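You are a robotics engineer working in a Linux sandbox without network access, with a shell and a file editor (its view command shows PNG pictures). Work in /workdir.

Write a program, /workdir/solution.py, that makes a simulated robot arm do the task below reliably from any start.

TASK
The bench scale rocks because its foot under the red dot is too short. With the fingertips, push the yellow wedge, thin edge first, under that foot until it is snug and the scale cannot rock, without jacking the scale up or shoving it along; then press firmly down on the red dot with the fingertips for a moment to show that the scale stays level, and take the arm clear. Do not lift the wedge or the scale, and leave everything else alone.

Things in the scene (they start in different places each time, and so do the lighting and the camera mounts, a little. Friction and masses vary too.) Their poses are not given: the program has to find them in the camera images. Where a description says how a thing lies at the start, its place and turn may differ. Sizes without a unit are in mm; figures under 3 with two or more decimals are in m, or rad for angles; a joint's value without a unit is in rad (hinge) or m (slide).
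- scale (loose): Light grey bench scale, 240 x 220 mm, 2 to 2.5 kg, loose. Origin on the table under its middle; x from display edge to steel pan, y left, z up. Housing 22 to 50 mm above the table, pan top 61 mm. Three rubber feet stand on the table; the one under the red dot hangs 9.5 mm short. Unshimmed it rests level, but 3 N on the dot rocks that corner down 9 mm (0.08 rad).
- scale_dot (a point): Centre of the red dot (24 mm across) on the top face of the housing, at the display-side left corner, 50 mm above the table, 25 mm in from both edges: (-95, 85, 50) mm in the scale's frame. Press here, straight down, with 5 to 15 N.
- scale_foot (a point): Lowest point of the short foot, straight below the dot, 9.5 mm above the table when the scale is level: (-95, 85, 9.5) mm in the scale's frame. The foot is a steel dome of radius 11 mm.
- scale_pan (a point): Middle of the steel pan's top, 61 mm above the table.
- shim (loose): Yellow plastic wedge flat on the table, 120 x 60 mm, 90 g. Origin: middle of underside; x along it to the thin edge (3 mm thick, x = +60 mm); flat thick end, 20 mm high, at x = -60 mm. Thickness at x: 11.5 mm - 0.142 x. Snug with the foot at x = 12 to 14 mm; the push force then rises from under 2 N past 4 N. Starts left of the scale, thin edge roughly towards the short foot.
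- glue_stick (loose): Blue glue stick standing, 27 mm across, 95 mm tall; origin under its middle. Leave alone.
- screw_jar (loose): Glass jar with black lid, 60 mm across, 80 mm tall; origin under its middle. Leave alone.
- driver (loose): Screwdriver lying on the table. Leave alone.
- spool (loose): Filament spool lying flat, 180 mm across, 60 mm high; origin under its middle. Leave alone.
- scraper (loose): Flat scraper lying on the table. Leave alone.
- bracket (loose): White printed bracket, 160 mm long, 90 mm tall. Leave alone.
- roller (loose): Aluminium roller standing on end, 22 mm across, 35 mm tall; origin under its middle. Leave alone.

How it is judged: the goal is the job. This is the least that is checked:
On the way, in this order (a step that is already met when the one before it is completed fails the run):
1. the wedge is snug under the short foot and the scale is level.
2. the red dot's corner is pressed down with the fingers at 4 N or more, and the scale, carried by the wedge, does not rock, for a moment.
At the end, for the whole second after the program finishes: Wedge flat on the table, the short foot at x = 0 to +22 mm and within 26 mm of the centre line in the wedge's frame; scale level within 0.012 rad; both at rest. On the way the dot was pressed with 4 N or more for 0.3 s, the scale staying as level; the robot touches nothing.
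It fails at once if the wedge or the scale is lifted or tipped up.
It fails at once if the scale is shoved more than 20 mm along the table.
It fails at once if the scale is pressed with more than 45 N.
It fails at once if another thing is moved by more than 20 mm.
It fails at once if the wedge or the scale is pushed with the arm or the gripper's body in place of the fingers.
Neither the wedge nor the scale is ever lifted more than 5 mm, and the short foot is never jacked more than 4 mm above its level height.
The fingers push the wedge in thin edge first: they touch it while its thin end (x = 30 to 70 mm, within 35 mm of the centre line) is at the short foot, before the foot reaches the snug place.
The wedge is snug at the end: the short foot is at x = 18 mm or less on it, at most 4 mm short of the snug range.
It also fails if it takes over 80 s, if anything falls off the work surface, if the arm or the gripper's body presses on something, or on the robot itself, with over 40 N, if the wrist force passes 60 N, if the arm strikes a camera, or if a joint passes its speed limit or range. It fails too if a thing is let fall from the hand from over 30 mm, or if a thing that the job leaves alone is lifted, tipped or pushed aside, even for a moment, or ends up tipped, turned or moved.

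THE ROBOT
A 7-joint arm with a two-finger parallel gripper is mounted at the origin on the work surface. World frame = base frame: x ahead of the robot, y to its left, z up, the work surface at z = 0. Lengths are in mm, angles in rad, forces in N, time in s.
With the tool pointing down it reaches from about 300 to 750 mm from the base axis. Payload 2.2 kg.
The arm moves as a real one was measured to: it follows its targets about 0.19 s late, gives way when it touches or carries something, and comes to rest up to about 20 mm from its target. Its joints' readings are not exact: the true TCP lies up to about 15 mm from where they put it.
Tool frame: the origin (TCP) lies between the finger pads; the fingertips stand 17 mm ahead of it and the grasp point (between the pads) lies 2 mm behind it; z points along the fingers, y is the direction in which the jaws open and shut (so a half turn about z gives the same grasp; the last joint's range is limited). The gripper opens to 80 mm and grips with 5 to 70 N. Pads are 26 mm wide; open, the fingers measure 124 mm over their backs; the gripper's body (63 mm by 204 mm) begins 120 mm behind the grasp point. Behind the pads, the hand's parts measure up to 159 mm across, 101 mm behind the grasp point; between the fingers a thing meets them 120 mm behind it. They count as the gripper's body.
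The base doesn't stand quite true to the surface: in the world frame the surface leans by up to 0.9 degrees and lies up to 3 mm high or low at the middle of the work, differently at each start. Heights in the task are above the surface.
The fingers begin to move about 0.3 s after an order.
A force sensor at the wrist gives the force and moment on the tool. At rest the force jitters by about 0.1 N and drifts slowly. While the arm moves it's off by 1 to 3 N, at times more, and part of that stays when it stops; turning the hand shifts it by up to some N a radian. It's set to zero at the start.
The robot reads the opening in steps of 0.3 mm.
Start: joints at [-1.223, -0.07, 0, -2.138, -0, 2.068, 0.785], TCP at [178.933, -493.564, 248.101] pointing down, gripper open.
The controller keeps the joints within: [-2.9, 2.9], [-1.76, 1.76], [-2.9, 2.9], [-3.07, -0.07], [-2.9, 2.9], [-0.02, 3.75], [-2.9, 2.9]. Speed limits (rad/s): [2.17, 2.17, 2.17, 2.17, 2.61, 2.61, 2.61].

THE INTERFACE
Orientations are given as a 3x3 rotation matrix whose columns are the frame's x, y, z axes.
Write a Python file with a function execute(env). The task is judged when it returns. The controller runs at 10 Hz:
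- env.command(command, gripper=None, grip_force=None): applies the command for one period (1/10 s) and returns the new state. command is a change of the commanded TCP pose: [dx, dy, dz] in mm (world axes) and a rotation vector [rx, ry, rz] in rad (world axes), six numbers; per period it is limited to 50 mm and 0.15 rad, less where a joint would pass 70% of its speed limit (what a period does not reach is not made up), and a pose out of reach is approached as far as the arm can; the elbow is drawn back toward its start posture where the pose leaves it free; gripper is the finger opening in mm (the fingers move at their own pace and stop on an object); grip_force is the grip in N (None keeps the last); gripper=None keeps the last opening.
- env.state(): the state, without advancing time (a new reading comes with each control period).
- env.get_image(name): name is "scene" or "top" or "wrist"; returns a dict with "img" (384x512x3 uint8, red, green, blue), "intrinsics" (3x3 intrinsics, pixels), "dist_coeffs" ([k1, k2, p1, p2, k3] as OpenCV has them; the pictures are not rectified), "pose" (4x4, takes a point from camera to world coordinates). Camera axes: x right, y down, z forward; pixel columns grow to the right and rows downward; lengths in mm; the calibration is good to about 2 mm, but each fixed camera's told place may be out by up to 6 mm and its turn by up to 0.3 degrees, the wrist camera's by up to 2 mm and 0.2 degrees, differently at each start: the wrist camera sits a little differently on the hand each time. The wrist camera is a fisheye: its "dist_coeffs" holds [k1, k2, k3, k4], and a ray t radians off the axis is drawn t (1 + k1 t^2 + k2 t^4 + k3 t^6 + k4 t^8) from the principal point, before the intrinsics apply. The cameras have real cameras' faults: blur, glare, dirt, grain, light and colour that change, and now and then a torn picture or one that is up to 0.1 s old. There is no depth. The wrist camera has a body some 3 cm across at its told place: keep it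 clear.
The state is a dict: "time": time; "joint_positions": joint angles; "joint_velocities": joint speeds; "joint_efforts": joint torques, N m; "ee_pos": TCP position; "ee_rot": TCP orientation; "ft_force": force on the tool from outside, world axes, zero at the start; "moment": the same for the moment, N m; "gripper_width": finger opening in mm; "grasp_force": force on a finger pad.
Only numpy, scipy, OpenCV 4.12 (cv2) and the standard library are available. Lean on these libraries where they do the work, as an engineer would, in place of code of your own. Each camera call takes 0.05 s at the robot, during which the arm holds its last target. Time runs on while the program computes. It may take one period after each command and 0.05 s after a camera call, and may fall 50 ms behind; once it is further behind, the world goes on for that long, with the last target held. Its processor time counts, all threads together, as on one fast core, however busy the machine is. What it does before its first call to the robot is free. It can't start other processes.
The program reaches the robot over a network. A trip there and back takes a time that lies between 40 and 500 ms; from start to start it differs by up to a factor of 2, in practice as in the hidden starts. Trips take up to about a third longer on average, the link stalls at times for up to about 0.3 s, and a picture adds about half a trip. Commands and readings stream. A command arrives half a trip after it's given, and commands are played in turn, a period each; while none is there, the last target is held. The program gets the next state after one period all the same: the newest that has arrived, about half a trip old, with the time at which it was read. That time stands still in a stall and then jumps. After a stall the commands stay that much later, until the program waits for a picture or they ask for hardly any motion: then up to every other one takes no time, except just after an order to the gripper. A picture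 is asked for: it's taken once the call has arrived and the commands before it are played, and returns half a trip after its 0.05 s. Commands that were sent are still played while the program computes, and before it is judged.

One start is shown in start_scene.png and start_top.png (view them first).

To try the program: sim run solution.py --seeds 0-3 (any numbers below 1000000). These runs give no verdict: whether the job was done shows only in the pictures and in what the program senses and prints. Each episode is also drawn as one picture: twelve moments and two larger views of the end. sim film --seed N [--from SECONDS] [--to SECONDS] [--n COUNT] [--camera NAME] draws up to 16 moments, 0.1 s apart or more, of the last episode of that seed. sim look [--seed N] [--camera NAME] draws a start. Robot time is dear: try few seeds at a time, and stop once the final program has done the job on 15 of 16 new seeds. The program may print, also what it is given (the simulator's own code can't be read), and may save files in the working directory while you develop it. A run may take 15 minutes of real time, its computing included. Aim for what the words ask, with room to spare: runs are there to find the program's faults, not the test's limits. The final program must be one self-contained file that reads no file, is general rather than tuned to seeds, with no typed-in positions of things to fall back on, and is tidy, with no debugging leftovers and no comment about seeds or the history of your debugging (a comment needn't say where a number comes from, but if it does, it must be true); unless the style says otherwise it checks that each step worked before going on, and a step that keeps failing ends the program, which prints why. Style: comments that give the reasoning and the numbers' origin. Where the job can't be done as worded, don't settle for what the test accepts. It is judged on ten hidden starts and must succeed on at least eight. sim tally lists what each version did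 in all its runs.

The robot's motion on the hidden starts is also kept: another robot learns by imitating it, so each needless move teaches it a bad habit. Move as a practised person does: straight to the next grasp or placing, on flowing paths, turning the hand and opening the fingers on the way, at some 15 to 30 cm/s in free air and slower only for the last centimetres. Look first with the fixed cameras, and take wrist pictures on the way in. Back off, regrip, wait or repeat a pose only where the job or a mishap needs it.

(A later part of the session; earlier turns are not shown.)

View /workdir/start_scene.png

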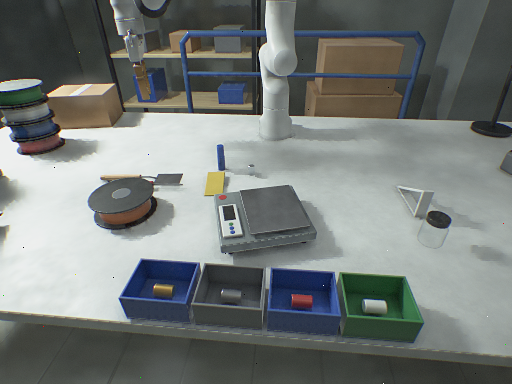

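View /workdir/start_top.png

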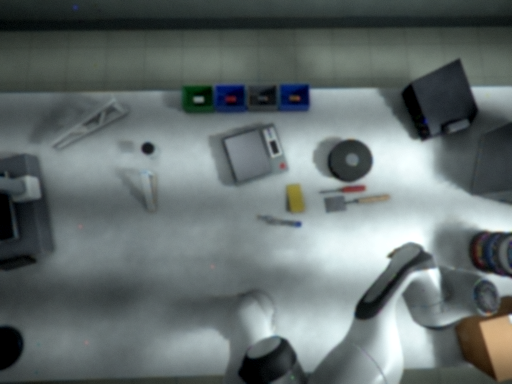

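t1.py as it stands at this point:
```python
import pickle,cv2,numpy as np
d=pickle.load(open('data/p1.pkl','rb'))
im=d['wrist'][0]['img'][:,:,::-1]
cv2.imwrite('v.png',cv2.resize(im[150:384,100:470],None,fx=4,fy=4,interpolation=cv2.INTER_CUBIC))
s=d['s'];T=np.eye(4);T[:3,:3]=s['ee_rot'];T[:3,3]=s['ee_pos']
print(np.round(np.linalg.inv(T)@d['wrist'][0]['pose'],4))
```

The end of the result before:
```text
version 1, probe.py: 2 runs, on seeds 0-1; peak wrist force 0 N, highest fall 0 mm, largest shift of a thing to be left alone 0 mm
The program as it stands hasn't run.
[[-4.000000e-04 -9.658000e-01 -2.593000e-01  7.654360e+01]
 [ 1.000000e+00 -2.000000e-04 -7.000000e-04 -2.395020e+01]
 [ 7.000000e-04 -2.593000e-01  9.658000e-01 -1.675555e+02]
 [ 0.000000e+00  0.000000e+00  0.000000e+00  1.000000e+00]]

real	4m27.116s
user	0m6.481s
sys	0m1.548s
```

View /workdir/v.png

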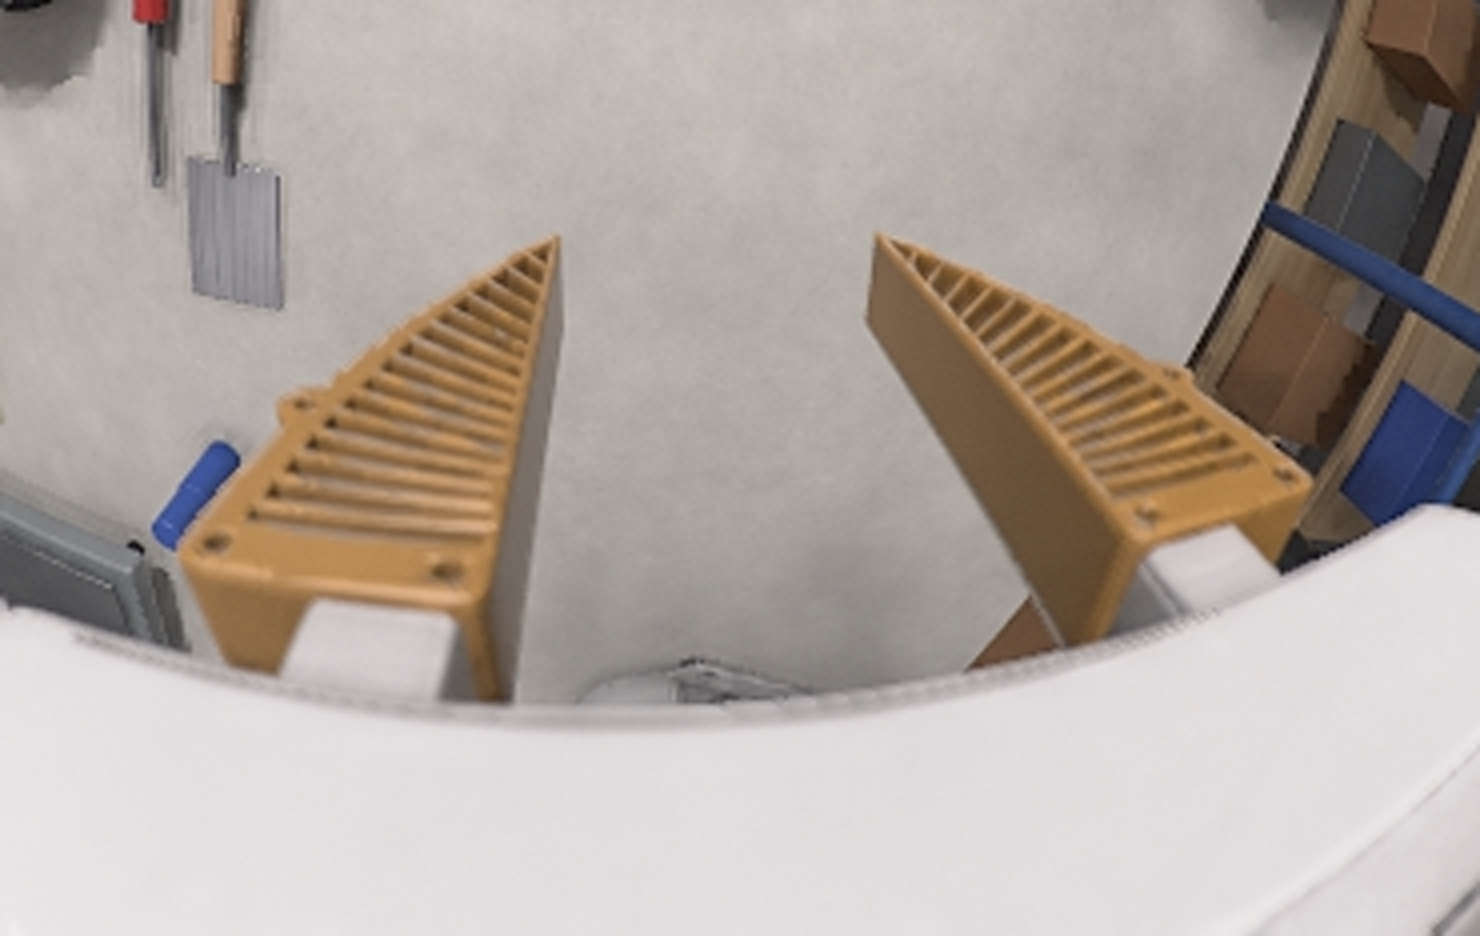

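```bash
cd /workdir; cat > t1.py <<'E'
import pickle,cv2,numpy as np
np.set_printoptions(precision=1,suppress=True)
d=pickle.load(open('data/p1.pkl','rb'));w=d['wrist'][0]
s=d['s'];T=np.eye(4);T[:3,:3]=s['ee_rot'];T[:3,3]=s['ee_pos']
C=np.linalg.inv(T)@w['pose']
def ray(u,v):
    p=np.array([[[100+u/4-.375,150+v/4-.375]]]);n=cv2.fisheye.undistortPoints(p,w['intrinsics'],w['dist_coeffs'])[0,0]
    return C[:3,:3]@[*n,1]
def hit(u,v,ax,val):
    r=ray(u,v);return C[:3,3]+r*(val-C[ax,3])/r[ax]
for n,p in dict(Rtip=(878,233),Rtipb=(867,319),Ltip=(558,235),Ltipb=(562,328)).items(): print(n,hit(*p,2,17))
for n,p in dict(Rbase_in=(1128,540),Rbase_back=(1075,645),Rmid=(1000,380)).items(): print(n,hit(*p,1,40.3))
for n,p in dict(Rbase_out=(1312,485),Lout=(182,555),Lin=(490,590),Lknob=(278,405)).items(): print(n,hit(*p,0,13))
E
python3 t1.py
cat > vis.py <<'E'
import numpy as np, cv2, pickle
from scipy.optimize import least_squares
class View:
    def __init__(s,pic,fisheye=False):
        s.img=pic['img'];s.K=np.asarray(pic['intrinsics'],float);s.D=np.asarray(pic['dist_coeffs'],float);s.T=np.asarray(pic['pose'],float);s.fish=fisheye
    def project(s,P):
        P=np.asarray(P,float);c=((P.reshape(-1,3)-s.T[:3,3])@s.T[:3,:3])[:,None]
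        z=np.zeros(3)
        uv=(cv2.fisheye.projectPoints if s.fish else cv2.projectPoints)(c,z,z,s.K,s.D)[0]
        return uv.reshape(P.shape[:-1]+(2,))
    def hit(s,uv,z):
        uv=np.asarray(uv,float);n=(cv2.fisheye.undistortPoints if s.fish else cv2.undistortPoints)(uv.reshape(-1,1,2),s.K,s.D)[:,0]
        r=np.c_[n,np.ones(len(n))]@s.T[:3,:3].T
        return (s.T[:3,3]+r*((z-s.T[2,3])/r[:,2:])).reshape(uv.shape[:-1]+(3,))
base=pickle.load(open('data/p1.pkl','rb'))
def look(seed,c):
    p=dict(base[c][0]);p['img']=cv2.imread(f'looks/{c}_{seed}.png')[:,:,::-1].copy();return p
E
cat > t2.py <<'E'
from vis import *
def tint(img):
    f=np.log(cv2.GaussianBlur(img.astype(np.float32),(0,0),0.8)+6)
    m=np.median(f[130:250,130:400].reshape(-1,3),0)
    return f-m
rows=[]
for s in (0,5,8,9,11,14,18,21):
    r=[]
    for c,(x0,x1,y0,y1) in dict(top=(130,386,70,250),scene=(130,386,120,300)).items():
        im=look(s,c)['img'];f=tint(im)[y0:y1,x0:x1]
        R,G,B=f[...,0],f[...,1],f[...,2]
        y=np.minimum(R,G)-B; red=R-np.maximum(G,B); blue=B-np.maximum(R,G)
        r+=[im[y0:y1,x0:x1,::-1],np.clip(np.dstack([blue,y,red])*300,0,255).astype(np.uint8)]
        print(s,c,y.max(),red.max())
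    rows.append(np.hstack(r))
cv2.imwrite('v.png',np.vstack(rows))
E
python3 t2.py
```

View /workdir/v.png

```text
Rtip [11.2 41.7 17. ]
Rtipb [-13.2  41.4  17. ]
Ltip [ 11.3 -40.   17. ]
Ltipb [-14.4 -39.7  17. ]
Rbase_in [  11.6   40.3 -105.2]
Rbase_back [  -9.7   40.3 -104.4]
Rmid [ 11.5  40.3 -60.7]
Rbase_out [  13.    77.2 -107. ]
Lout [  13.   -76.6 -106.6]
Lin [  13.   -38.4 -105.5]
Lknob [ 13.  -77.7 -69.8]
0 top 0.82143545 0.87407947
0 scene 0.6689701 0.87233925
5 top 0.87253237 0.7844715
5 scene 0.6135926 1.0604823
8 top 1.9959716 1.3473332
8 scene 0.6568022 0.9179516
9 top 0.7401762 0.6741953
9 scene 0.55993414 0.73457193
11 top 0.72860956 0.52336884
11 scene 0.6305828 0.7502351
14 top 1.2481322 1.0809083
14 scene 0.7320409 0.9055834
18 top 0.71279335 0.689003
18 scene 0.5497794 0.67217493
21 top 0.8640909 0.94183373
21 scene 0.45924377 0.5657773
```

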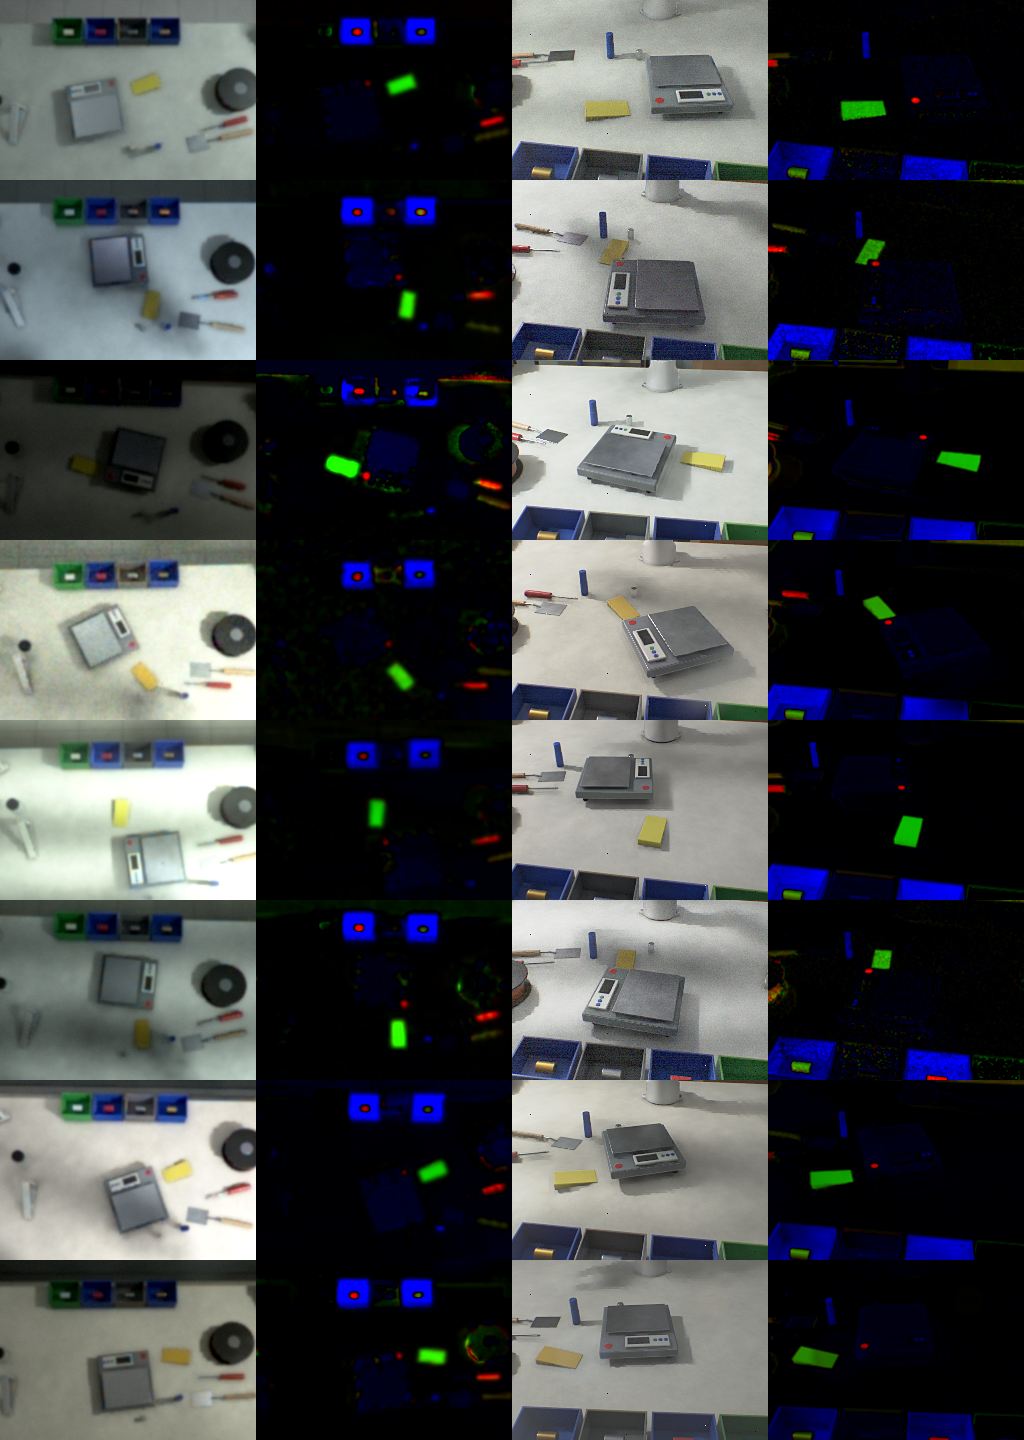

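```bash
cd /workdir; cat > t3.py <<'E'
from vis import *
np.set_printoptions(precision=0,suppress=True)
def chroma(v):
    f=np.log(cv2.GaussianBlur(v.img.astype(np.float32),(0,0),0.8)+6)
    m=np.median(f[130:250,130:400].reshape(-1,3),0);f-=m
    R,G,B=f[...,0],f[...,1],f[...,2]
    return dict(y=np.minimum(R,G)-B,r=R-np.maximum(G,B),b=B-np.maximum(R,G))
def blobs(m,th):
    n,l,st,c=cv2.connectedComponentsWithStats((m>th).astype(np.uint8))
    for i in range(1,n):
        if st[i,4]<4: continue
        k=l==i;pk=np.percentile(m[k],85);k&=m>pk/2
        yield np.argwhere(k)[:,::-1].astype(float),pk
rows=[];ims=[]
for s in range(120):
    t=View(look(s,'top'));c=chroma(t)
    best=None
    for px,pk in blobs(c['y'],.25):
        P=t.hit(px,12)[:,:2];m=P.mean(0)
        if not(250<m[0]<850 and abs(m[1])<400) or len(px)<100: continue
        w,V=np.linalg.eigh(np.cov(P.T));sz=np.sqrt(12*w)
        e=abs(sz[0]-60)+abs(sz[1]-120)
        if best is None or e<best[0]:best=(e,m,V[:,1],sz)
    e,m,ax,sz=best
    ds=[]
    for px,pk in blobs(c['r'],.12):
        P=t.hit(px.mean(0),50)[:2];d=P-m
        if 70<np.linalg.norm(d)<230 and abs(d@ax)>70 and len(px)<70: ds.append((abs(d@[-ax[1],ax[0]]),P))
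    if not ds: print(s,'nodot');continue
    dot=min(ds,key=lambda a:a[0])[1]
    if (dot-m)@ax<0: ax=-ax
    R=np.array([ax,[-ax[1],ax[0]]])
    g=[t.hit(px.mean(0),75)[:2] for px,pk in blobs(c['b'],.15) if len(px)<150]
    g=[p for p in g if 200<p[0]<520 and abs(p[1])<400]
    g=min(g,key=lambda p:np.linalg.norm(p-m)) if g else np.array([0,0])
    yaw=np.degrees(np.arctan2(ax[1],ax[0]))
    print(s,m,'yaw %4.0f'%yaw,'sz',sz,'dot',R@(dot-m),'glue',g,R@(g-m))
    rows.append([*m,yaw,*(R@(dot-m))])
    if m[0]-ax[0]*90<440:
        u,v=np.meshgrid(np.arange(-200,70,1.),np.arange(-110,110,1.))
        P=m+u[...,None]*R[0]+v[...,None]*R[1];uv=t.project(np.dstack([P,0*u+15])).astype(np.float32)
        im=cv2.remap(t.img[:,:,::-1],uv[...,0],uv[...,1],cv2.INTER_CUBIC);im=cv2.convertScaleAbs(im,alpha=170/np.median(im))
        cv2.rectangle(im,(200-60-38,110-25),(200-60-12,110+25),(0,0,255),1);cv2.putText(im,str(s),(5,20),0,.7,(0,0,255),2);ims.append(im)
r=np.array(rows);print(r.min(0),r.max(0),r.std(0));print(np.sort(r[:,2]))
while len(ims)%6: ims.append(ims[0]*0)
cv2.imwrite('v.png',np.vstack([np.hstack(ims[i:i+6]) for i in range(0,len(ims),6)]))
E
python3 t3.py
```

View /workdir/v.png

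```text
0 [ 662. -105.] yaw  110 sz [ 56. 112.] dot [136. -47.] glue [ 393. -150.] [ 51. 267.]
1 [509. 260.] yaw  -96 sz [ 53. 110.] dot [113.  23.] glue [ 429. -234.] [500. -28.]
2 [477. 159.] yaw  -78 sz [ 54. 114.] dot [133.  24.] glue [ 342. -217.] [ 338. -213.]
3 [591. 127.] yaw -116 sz [ 55. 118.] dot [112.  41.] glue [ 426. -242.] [404.  12.]
4 [455. -47.] yaw  -20 sz [ 56. 106.] dot [114.  18.] glue [ 395. -193.] [  -7. -157.]
5 [ 485. -127.] yaw   -9 sz [ 53. 104.] dot [105.  52.] glue [ 389. -185.] [-86. -71.]
6 [699. -44.] yaw  112 sz [ 54. 107.] dot [129. -23.] glue [445. 176.] [301. 151.]
7 [ 482. -175.] yaw   40 sz [ 56. 106.] dot [143. -16.] glue [ 413. -281.] [-121.  -37.]
8 [568. 150.] yaw -109 sz [ 55. 125.] dot [116. -12.] glue [ 374. -214.] [407. -66.]
9 [435. -99.] yaw   40 sz [ 55. 108.] dot [135. -46.] glue [ 354. -255.] [-162.  -67.]
10 [ 668. -156.] yaw  -92 sz [ 56. 109.] dot [184. -25.] glue [ 400. -148.] [   1. -268.]
11 [625.   2.] yaw  176 sz [ 57. 107.] dot [130.  47.] glue [ 323. -370.] [276. 391.]
12 [540. -35.] yaw   43 sz [ 56. 112.] dot [106.  27.] glue [ 435. -153.] [-158.  -14.]
13 [543. 133.] yaw -110 sz [ 55. 111.] dot [129.  65.] glue [ 416. -152.] [311. -21.]
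14 [447. -88.] yaw    1 sz [ 51. 104.] dot [121. -28.] glue [ 420. -204.] [ -29. -115.]
15 [658. 134.] yaw -163 sz [ 53. 118.] dot [99.  0.] glue [ 405. -210.] [341. 256.]
16 [512. 179.] yaw -112 sz [ 54. 118.] dot [ 90. -28.] glue [394. -67.] [272. -16.]
17 [ 701. -117.] yaw  103 sz [ 52. 109.] dot [116.   7.] glue [ 434. -228.] [-47. 285.]
18 [ 630. -240.] yaw  113 sz [ 57. 110.] dot [121. -39.] glue [ 382. -252.] [ 87. 232.]
19 [ 472. -113.] yaw    4 sz [ 54. 104.] dot [131.   6.] glue [ 375. -163.] [-101.  -43.]
20 [699.  32.] yaw  157 sz [ 55. 113.] dot [ 94. -28.] glue [483. -37.] [173. 147.]
21 [ 609. -236.] yaw  -96 sz [ 53. 106.] dot [210. -14.] glue [ 425. -234.] [  17. -183.]
22 [558.  65.] yaw  -83 sz [ 56. 113.] dot [144. -24.] glue [ 513. -219.] [277. -78.]
23 [703.  80.] yaw -176 sz [ 55. 113.] dot [137.  10.] glue [ 471. -152.] [248. 216.]
24 [450. 133.] yaw  -95 sz [ 54. 124.] dot [123.  22.] glue [470. -50.] [180.  36.]
25 [688.  71.] yaw -124 sz [ 53. 112.] dot [107.  14.] glue [ 422. -255.] [419. -38.]
26 [ 517. -239.] yaw   26 sz [ 53. 107.] dot [124.   4.] glue [ 359. -273.] [-157.   38.]
27 [ 534. -174.] yaw   45 sz [ 58. 103.] dot [137.  -6.] glue [ 362. -204.] [-143.  101.]
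28 [571. -94.] yaw   77 sz [ 54. 103.] dot [112.  -6.] glue [ 416. -185.] [-122.  131.]
29 [ 538. -101.] yaw   43 sz [ 55. 106.] dot [97. 25.] glue [ 343. -296.] [-275.   -9.]
30 [ 546. -114.] yaw   55 sz [ 53. 108.] dot [140.  14.] glue [ 415. -194.] [-140.   62.]
31 [696. -22.] yaw   34 sz [ 56. 115.] dot [197. -14.] glue [ 511. -195.] [-251.  -40.]
32 [668. 210.] yaw -158 sz [ 50. 110.] dot [146. -32.] glue [367. 137.] [306. -44.]
33 [480. 189.] yaw  -75 sz [ 58. 124.] dot [206.   0.] glue [ 362. -243.] [ 387. -225.]
34 [525. -97.] yaw   89 sz [ 54. 102.] dot [130. -27.] glue [ 365. -221.] [-127.  158.]
35 [ 443. -304.] yaw   59 sz [ 53. 110.] dot [98. -0.] glue [0 0] [ 31. 537.]
36 [ 565. -156.] yaw   74 sz [ 54. 111.] dot [113. -41.] glue [ 389. -250.] [-138.  143.]
37 [450. 209.] yaw -117 sz [ 58. 120.] dot [113.  37.] glue [401. -58.] [260.  78.]
38 [ 485. -223.] yaw  -11 sz [ 53. 108.] dot [100. -28.] glue [ 376. -252.] [-103.  -48.]
39 nodot
40 [540. 181.] yaw -110 sz [ 56. 114.] dot [143.   2.] glue [ 369. -239.] [453. -21.]
41 [ 561. -178.] yaw   43 sz [ 58. 110.] dot [113. -31.] glue [ 434. -199.] [-107.   72.]
42 [625.  87.] yaw -116 sz [ 56. 118.] dot [150.   5.] glue [ 484. -184.] [306. -10.]
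43 [ 507. -292.] yaw   41 sz [ 53. 108.] dot [109.   6.] glue [ 349. -201.] [-60. 172.]
44 [422. 122.] yaw  -96 sz [ 56. 115.] dot [136.  34.] glue [ 381. -235.] [359.  -4.]
45 [ 640. -299.] yaw   94 sz [ 58. 123.] dot [140. -14.] glue [ 401. -223.] [ 92. 234.]
46 [652. -63.] yaw -101 sz [ 61. 127.] dot [ 93. -41.] glue [ 392. -171.] [ 156. -235.]
47 [698.  45.] yaw    1 sz [ 56. 110.] dot [206.  34.] glue [ 411. -261.] [-292. -302.]
48 [ 679. -170.] yaw  116 sz [ 55. 112.] dot [139. -17.] glue [ 400. -272.] [ 33. 295.]
49 [673. 126.] yaw -137 sz [ 56. 116.] dot [ 85. -38.] glue [ 386. -230.] [451.  68.]
50 [619. 293.] yaw -112 sz [ 59. 129.] dot [129.   8.] glue [ 393. -247.] [586.  -6.]
51 [538. 153.] yaw  -77 sz [ 58. 117.] dot [186. -25.] glue [ 343. -196.] [ 295. -270.]
52 [ 504. -204.] yaw   33 sz [ 56. 103.] dot [137.  36.] glue [ 369. -184.] [-103.   89.]
53 [496. 151.] yaw  -77 sz [ 54. 117.] dot [135.   9.] glue [ 462. -151.] [ 287. -100.]
54 [ 478. -216.] yaw   15 sz [ 57. 107.] dot [109.  48.] glue [ 345. -194.] [-122.   56.]
55 [507. -47.] yaw   48 sz [ 52. 103.] dot [126. -32.] glue [ 350. -248.] [-254.  -20.]
56 [673.  57.] yaw -125 sz [ 55. 117.] dot [107.   5.] glue [ 422. -244.] [390. -36.]
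57 [460.  21.] yaw  -46 sz [ 56. 115.] dot [106. -10.] glue [ 350. -232.] [ 106. -255.]
58 [602.  62.] yaw -114 sz [ 54. 112.] dot [102.   4.] glue [ 404. -189.] [309. -81.]
59 [709.  61.] yaw -179 sz [ 56. 117.] dot [104.  -9.] glue [447.  99.] [261. -44.]
60 [598. 148.] yaw  -93 sz [ 52. 121.] dot [112. -49.] glue [ 501. -115.] [267. -85.]
61 [685. -10.] yaw  120 sz [ 53. 106.] dot [140. -40.] glue [494.  81.] [173. 120.]
62 [661. 128.] yaw -149 sz [ 52. 109.] dot [135. -41.] glue [ 445. -203.] [354. 175.]
63 [636. 203.] yaw -138 sz [ 58. 118.] dot [104.  32.] glue [ 361. -182.] [463.  99.]
64 [697.   5.] yaw  147 sz [ 54. 112.] dot [ 91. -36.] glue [509. -74.] [114. 169.]
65 [656. -99.] yaw   87 sz [ 53. 107.] dot [130.   9.] glue [456. -24.] [ 65. 203.]
66 [704. 128.] yaw -155 sz [ 54. 117.] dot [141.   0.] glue [511. -11.] [233.  45.]
67 [ 595. -193.] yaw   61 sz [ 54. 104.] dot [119.   0.] glue [ 379. -213.] [-122.  180.]
68 [630. 181.] yaw -106 sz [ 55. 120.] dot [72. 14.] glue [ 386. -244.] [ 477. -114.]
69 [662. 213.] yaw -133 sz [ 53. 125.] dot [137.  -1.] glue [505.  26.] [243.  13.]
70 [ 443. -162.] yaw  -26 sz [ 54. 112.] dot [121.  20.] glue [ 372. -234.] [-32. -95.]
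71 [684. 121.] yaw  -19 sz [ 55. 111.] dot [218.   9.] glue [419. 145.] [-258.  -64.]
72 [ 471. -141.] yaw   -8 sz [ 56. 106.] dot [111.  21.] glue [ 342. -213.] [-118.  -89.]
73 [ 709. -112.] yaw  156 sz [ 57. 112.] dot [91. 29.] glue [462. -67.] [244.  59.]
74 [ 489. -218.] yaw   34 sz [ 59. 108.] dot [123. -23.] glue [ 406. -167.] [-40.  89.]
75 [ 411. -223.] yaw   34 sz [ 56. 106.] dot [125. -53.] glue [ 365. -324.] [-95. -58.]
76 [722.  70.] yaw  167 sz [ 56. 117.] dot [120.  -8.] glue [510. 143.] [222. -23.]
77 [ 686. -137.] yaw   93 sz [ 56. 109.] dot [108.  32.] glue [ 365. -191.] [-36. 323.]
78 [ 508. -111.] yaw    4 sz [ 56. 113.] dot [125.  20.] glue [ 425. -197.] [-89. -79.]
79 [635. 116.] yaw -133 sz [ 56. 119.] dot [101.  32.] glue [ 493. -105.] [259.  45.]
80 [668. 117.] yaw -111 sz [ 57. 120.] dot [102. -21.] glue [ 448. -263.] [434. -69.]
81 [ 455. -264.] yaw  -13 sz [ 55. 109.] dot [118.  29.] glue [ 370. -321.] [-71. -75.]
82 [452. 166.] yaw  -89 sz [ 54. 112.] dot [138.  26.] glue [505. -33.] [200.  50.]
83 [ 521. -323.] yaw   25 sz [ 57. 107.] dot [108.  16.] glue [ 418. -199.] [-41. 155.]
84 [ 531. -113.] yaw   29 sz [ 56. 106.] dot [129.  33.] glue [ 407. -166.] [-134.   14.]
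85 [649.  77.] yaw -164 sz [ 56. 111.] dot [130. -39.] glue [492.  28.] [165.   3.]
86 [477. 136.] yaw  -90 sz [ 54. 119.] dot [130.  40.] glue [ 337. -223.] [ 358. -142.]
87 [675.  15.] yaw -173 sz [ 55. 110.] dot [207.  -0.] glue [459. -55.] [223.  41.]
88 [614.  54.] yaw -119 sz [ 57. 106.] dot [118. -36.] glue [ 508. -181.] [257.  23.]
89 [545. 267.] yaw  -89 sz [ 60. 123.] dot [143. -12.] glue [ 342. -263.] [ 526. -216.]
90 [ 680. -127.] yaw   97 sz [ 56. 114.] dot [ 92. -40.] glue [520.  87.] [232. 132.]
91 [552. 162.] yaw  -97 sz [ 56. 118.] dot [131. -51.] glue [ 415. -269.] [444. -85.]
92 [635. 137.] yaw -149 sz [ 58. 115.] dot [128.  64.] glue [ 369. -257.] [431. 202.]
93 [691. -94.] yaw  119 sz [ 54. 110.] dot [97. -9.] glue [ 427. -222.] [ 18. 293.]
94 [656. 231.] yaw -142 sz [ 54. 125.] dot [111. -14.] glue [ 386. -155.] [451. 137.]
95 [617. -78.] yaw   78 sz [ 58. 108.] dot [120. -17.] glue [ 380. -209.] [-176.  206.]
96 [702. -37.] yaw  111 sz [ 55. 108.] dot [122. -44.] glue [489. 223.] [318. 107.]
97 [679. 200.] yaw -140 sz [ 57. 116.] dot [128.  56.] glue [ 384. -242.] [510. 152.]
98 [498.  92.] yaw  -92 sz [ 52. 106.] dot [103.  58.] glue [ 397. -215.] [310. -92.]
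99 [467. -46.] yaw   -7 sz [ 52. 112.] dot [126.  -5.] glue [ 408. -179.] [ -41. -139.]
100 [522. -26.] yaw   57 sz [ 59. 108.] dot [116. -58.] glue [ 435. -239.] [-226.  -44.]
101 [ 664. -180.] yaw  -96 sz [ 58. 112.] dot [199. -19.] glue [ 435. -248.] [  91. -221.]
102 [616.  59.] yaw -151 sz [ 53. 110.] dot [117. -17.] glue [ 298. -131.] [370.  10.]
103 [ 616. -321.] yaw  -85 sz [ 56. 114.] dot [141.  11.] glue [ 416. -276.] [ -62. -196.]
104 [639. 107.] yaw -149 sz [ 55. 113.] dot [137.  11.] glue [ 383. -219.] [387. 148.]
105 [434. 242.] yaw  -83 sz [ 55. 120.] dot [108.   4.] glue [ 372. -238.] [ 470. -119.]
106 [ 683. -139.] yaw   87 sz [ 51. 101.] dot [104. -17.] glue [ 424. -214.] [-89. 254.]
107 [667.  93.] yaw -119 sz [ 56. 111.] dot [ 93. -25.] glue [ 370. -187.] [ 389. -121.]
108 [506. 136.] yaw -103 sz [ 56. 123.] dot [101.  -7.] glue [ 361. -258.] [417. -49.]
109 [680. 166.] yaw  173 sz [ 55. 114.] dot [106. -12.] glue [413. 210.] [270. -10.]
110 [ 659. -136.] yaw   88 sz [ 55. 109.] dot [140. -12.] glue [ 353. -284.] [-161.  299.]
111 [ 490. -170.] yaw   58 sz [ 55. 103.] dot [ 92. -44.] glue [ 343. -263.] [-157.   75.]
112 [483. 218.] yaw  -96 sz [ 55. 119.] dot [172.   8.] glue [510.  26.] [188.  47.]
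113 [664. -55.] yaw -173 sz [ 55. 112.] dot [140.  29.] glue [ 334. -253.] [351. 159.]
114 [658. -59.] yaw -155 sz [ 55. 127.] dot [130.  -9.] glue [ 459. -145.] [217.  -5.]
115 [ 446. -112.] yaw  -36 sz [ 56. 118.] dot [107.  36.] glue [ 434. -257.] [  74. -125.]
116 [ 668. -119.] yaw  114 sz [ 58. 114.] dot [127.  -5.] glue [ 426. -241.] [-11. 271.]
117 [ 481. -157.] yaw   23 sz [ 55. 102.] dot [113.   5.] glue [ 356. -256.] [-154.  -42.]
118 [444.  31.] yaw  -49 sz [ 55. 114.] dot [ 96. -27.] glue [ 450. -235.] [ 204. -170.]
119 [716. -76.] yaw  115 sz [ 55. 113.] dot [99.  8.] glue [ 434. -241.] [-28. 326.]
[ 411. -323. -179.   72.  -58.] [722. 293. 176. 218.  65.] [ 91. 154.  99.  28.  28.]
[-179. -176. -173. -173. -164. -163. -158. -155. -155. -151. -149. -149.
 -149. -142. -140. -138. -137. -133. -133. -125. -124. -119. -119. -117.
 -116. -116. -114. -112. -112. -111. -110. -110. -109. -106. -103. -101.
  -97.  -96.  -96.  -96.  -96.  -96.  -95.  -93.  -92.  -92.  -90.  -89.
  -89.  -85.  -83.  -83.  -78.  -77.  -77.  -75.  -49.  -46.  -36.  -26.
  -20.  -19.  -13.  -11.   -9.   -8.   -7.    1.    1.    4.    4.   15.
   23.   25.   26.   29.   33.   34.   34.   34.   40.   40.   41.   43.
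   43.   43.   45.   48.   55.   57.   58.   59.   61.   74.   77.   78.
   87.   87.   88.   89.   93.   94.   97.  103.  110.  111.  112.  113.
  114.  115.  116.  119.  120.  147.  156.  157.  167.  173.  176.]
```

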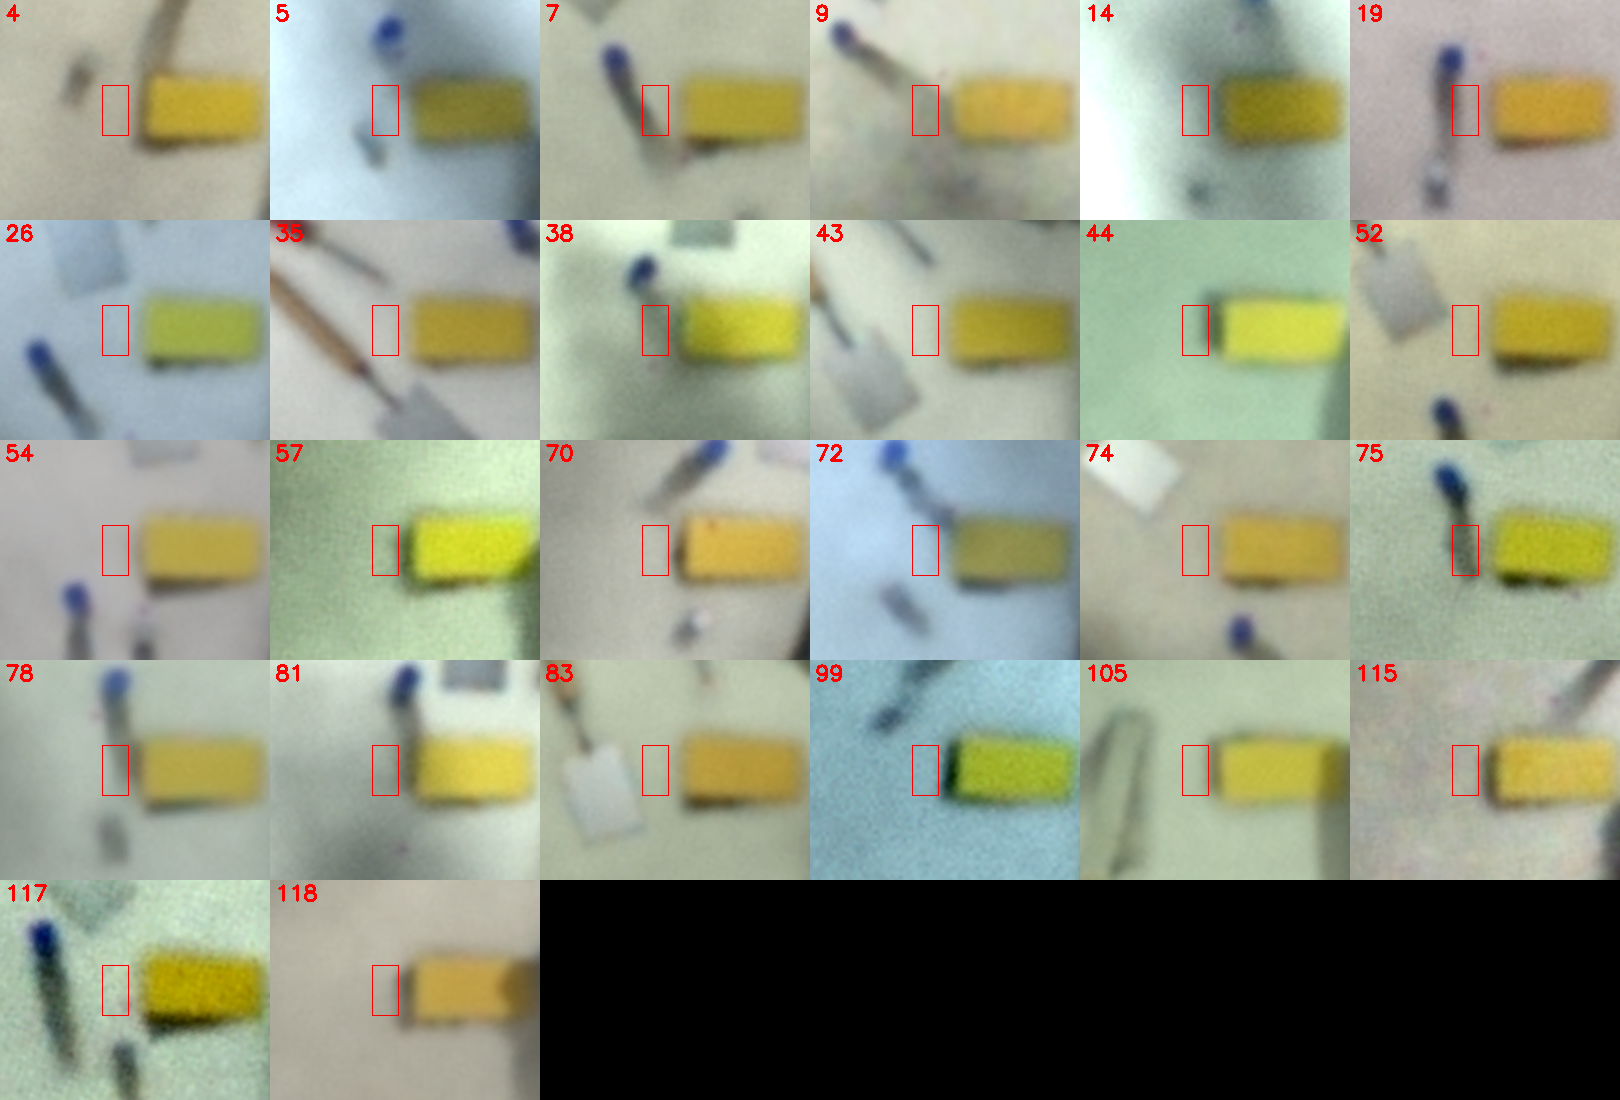

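```bash
cd /workdir; cat > exp1.py <<'E'
import numpy as np, cv2, pickle, os
from scipy.spatial.transform import Rotation as Rot
class View:
    def __init__(s,pic,fisheye=False):
        s.img=pic['img'];s.K=np.asarray(pic['intrinsics'],float);s.D=np.asarray(pic['dist_coeffs'],float);s.T=np.asarray(pic['pose'],float);s.fish=fisheye
    def hit(s,uv,z):
        uv=np.asarray(uv,float);n=(cv2.fisheye.undistortPoints if s.fish else cv2.undistortPoints)(uv.reshape(-1,1,2),s.K,s.D)[:,0]
        r=np.c_[n,np.ones(len(n))]@s.T[:3,:3].T
        return (s.T[:3,3]+r*((z-s.T[2,3])/r[:,2:])).reshape(uv.shape[:-1]+(3,))
def chroma(v):
    f=np.log(cv2.GaussianBlur(v.img.astype(np.float32),(0,0),0.8)+6)
    m=np.median(f[130:250,130:400].reshape(-1,3),0);f-=m
    R,G,B=f[...,0],f[...,1],f[...,2]
    return dict(y=np.minimum(R,G)-B,r=R-np.maximum(G,B))
def blobs(m,th):
    n,l,st,c=cv2.connectedComponentsWithStats((m>th).astype(np.uint8))
    for i in range(1,n):
        if st[i,4]<4: continue
        k=l==i;pk=np.percentile(m[k],85);k&=m>pk/2
        yield np.argwhere(k)[:,::-1].astype(float),pk
def execute(env):
    L=[];P=[]
    def pic(n):
        p=env.get_image(n);P.append((n,p,env.state(),len(L)));return p
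    t=View(pic('top'));pic('scene');c=chroma(t);best=None
    for px,pk in blobs(c['y'],.25):
        Q=t.hit(px,12)[:,:2];m=Q.mean(0)
        if not(250<m[0]<850 and abs(m[1])<400) or len(px)<100: continue
        w,V=np.linalg.eigh(np.cov(Q.T));sz=np.sqrt(12*w);e=abs(sz[0]-60)+abs(sz[1]-120)
        if best is None or e<best[0]:best=(e,m,V[:,1],sz)
    e,m,ax,sz=best;ds=[]
    for px,pk in blobs(c['r'],.12):
        Q=t.hit(px.mean(0),50)[:2];d=Q-m
        if 70<np.linalg.norm(d)<180 and abs(d@ax)>70 and len(px)<70: ds.append((abs(d@[-ax[1],ax[0]]),Q))
    dot=min(ds,key=lambda a:a[0])[1]
    if (dot-m)@ax<0: ax=-ax
    psi=np.arctan2(ax[1],ax[0]);q1=np.arctan2(m[1],m[0])
    a=q1+(psi+np.pi/2-q1+1.4)%np.pi-1.4
    print(m,psi,dot,a)
    cur=dict(p=np.array([178.933,-493.564,248.101]),R=Rot.from_matrix(env.state()['ee_rot']))
    down=lambda a:Rot.from_euler('z',a)*Rot.from_euler('x',np.pi)
    cur['R']=down(-1.223)
    def step(p,R):
        s=env.command(np.r_[p-cur['p'],(R*cur['R'].inv()).as_rotvec()],gripper=0,grip_force=20);cur.update(p=p,R=R);L.append((p,R.as_matrix(),s));return s
    def move(p,R,T,lin=False,stop=None):
        p0,R0=cur['p'],cur['R'];rv=(R*R0.inv()).as_rotvec();n=int(T*10)
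        for i in range(1,n+1):
            u=i/n;u=u if lin else u*u*(3-2*u)
            s=step(p0+(p-p0)*u,Rot.from_rotvec(rv*u)*R0)
            if stop and stop(s): return
    def hold(n):
        for i in range(n): step(cur['p'],cur['R'])
    A=np.r_[ax,0];N=np.array([-ax[1],ax[0],0]);Z=np.array([0,0,1.]);M=np.r_[m,0]
    lean=Rot.from_rotvec(N*0.2)
    move(M-A*72+Z*137,lean*down(a),3.4);pic('wrist');hold(8);pic('wrist')
    move(M-A*72+Z*70,lean*down(a),1.0);hold(8);pic('wrist')
    move(M-A*32+Z*70,down(a+.2),1.0,True);hold(8);pic('wrist')
    move(M-A*12+Z*70,down(a+.2),2.0,True);hold(8)
    move(M-A*100+Z*60,down(a),1.2);hold(8);pic('wrist')
    f0=L[-1][2]['ft_force'][2]
    move(M-A*100-Z*20,down(a),5.3,True,lambda s:s['ft_force'][2]-f0>6);hold(8);pic('wrist')
    move(cur['p']+Z*50,down(a),1.5);hold(5)
    i=0
    while os.path.exists(f'data/e{i}.pkl'): i+=1
    pickle.dump((L,P),open(f'data/e{i}.pkl','wb'));print('saved',i)
E
sim run exp1.py --seeds 0,1 || sim run exp1.py --seeds 0-1
```

```text
seed 0: ran (23.55 s)
  peaks (forces smoothed over 0.04 s; joint_speed as a share of its limit): {'wrist_N': 9.04, 'joint_speed': 0.2}
  printed:
    [ 661.68059685 -105.2521122 ] 1.928941302061053 [658.00403074  38.78336567] 0.3581449752661572
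    saved 1
seed 1: ran (23.98 s)
  peaks (forces smoothed over 0.04 s; joint_speed as a share of its limit): {'wrist_N': 10.0, 'joint_speed': 0.36}
  printed:
    [506.47913293 278.8174793 ] -1.6858033183570298 [516.99511513 162.30720618] -0.11500699156213323
    saved 0
seed 0 drawn, picture: /workdir/pics/film_4_0.png
seed 1 drawn, picture: /workdir/pics/film_4_1.png
2 run
```

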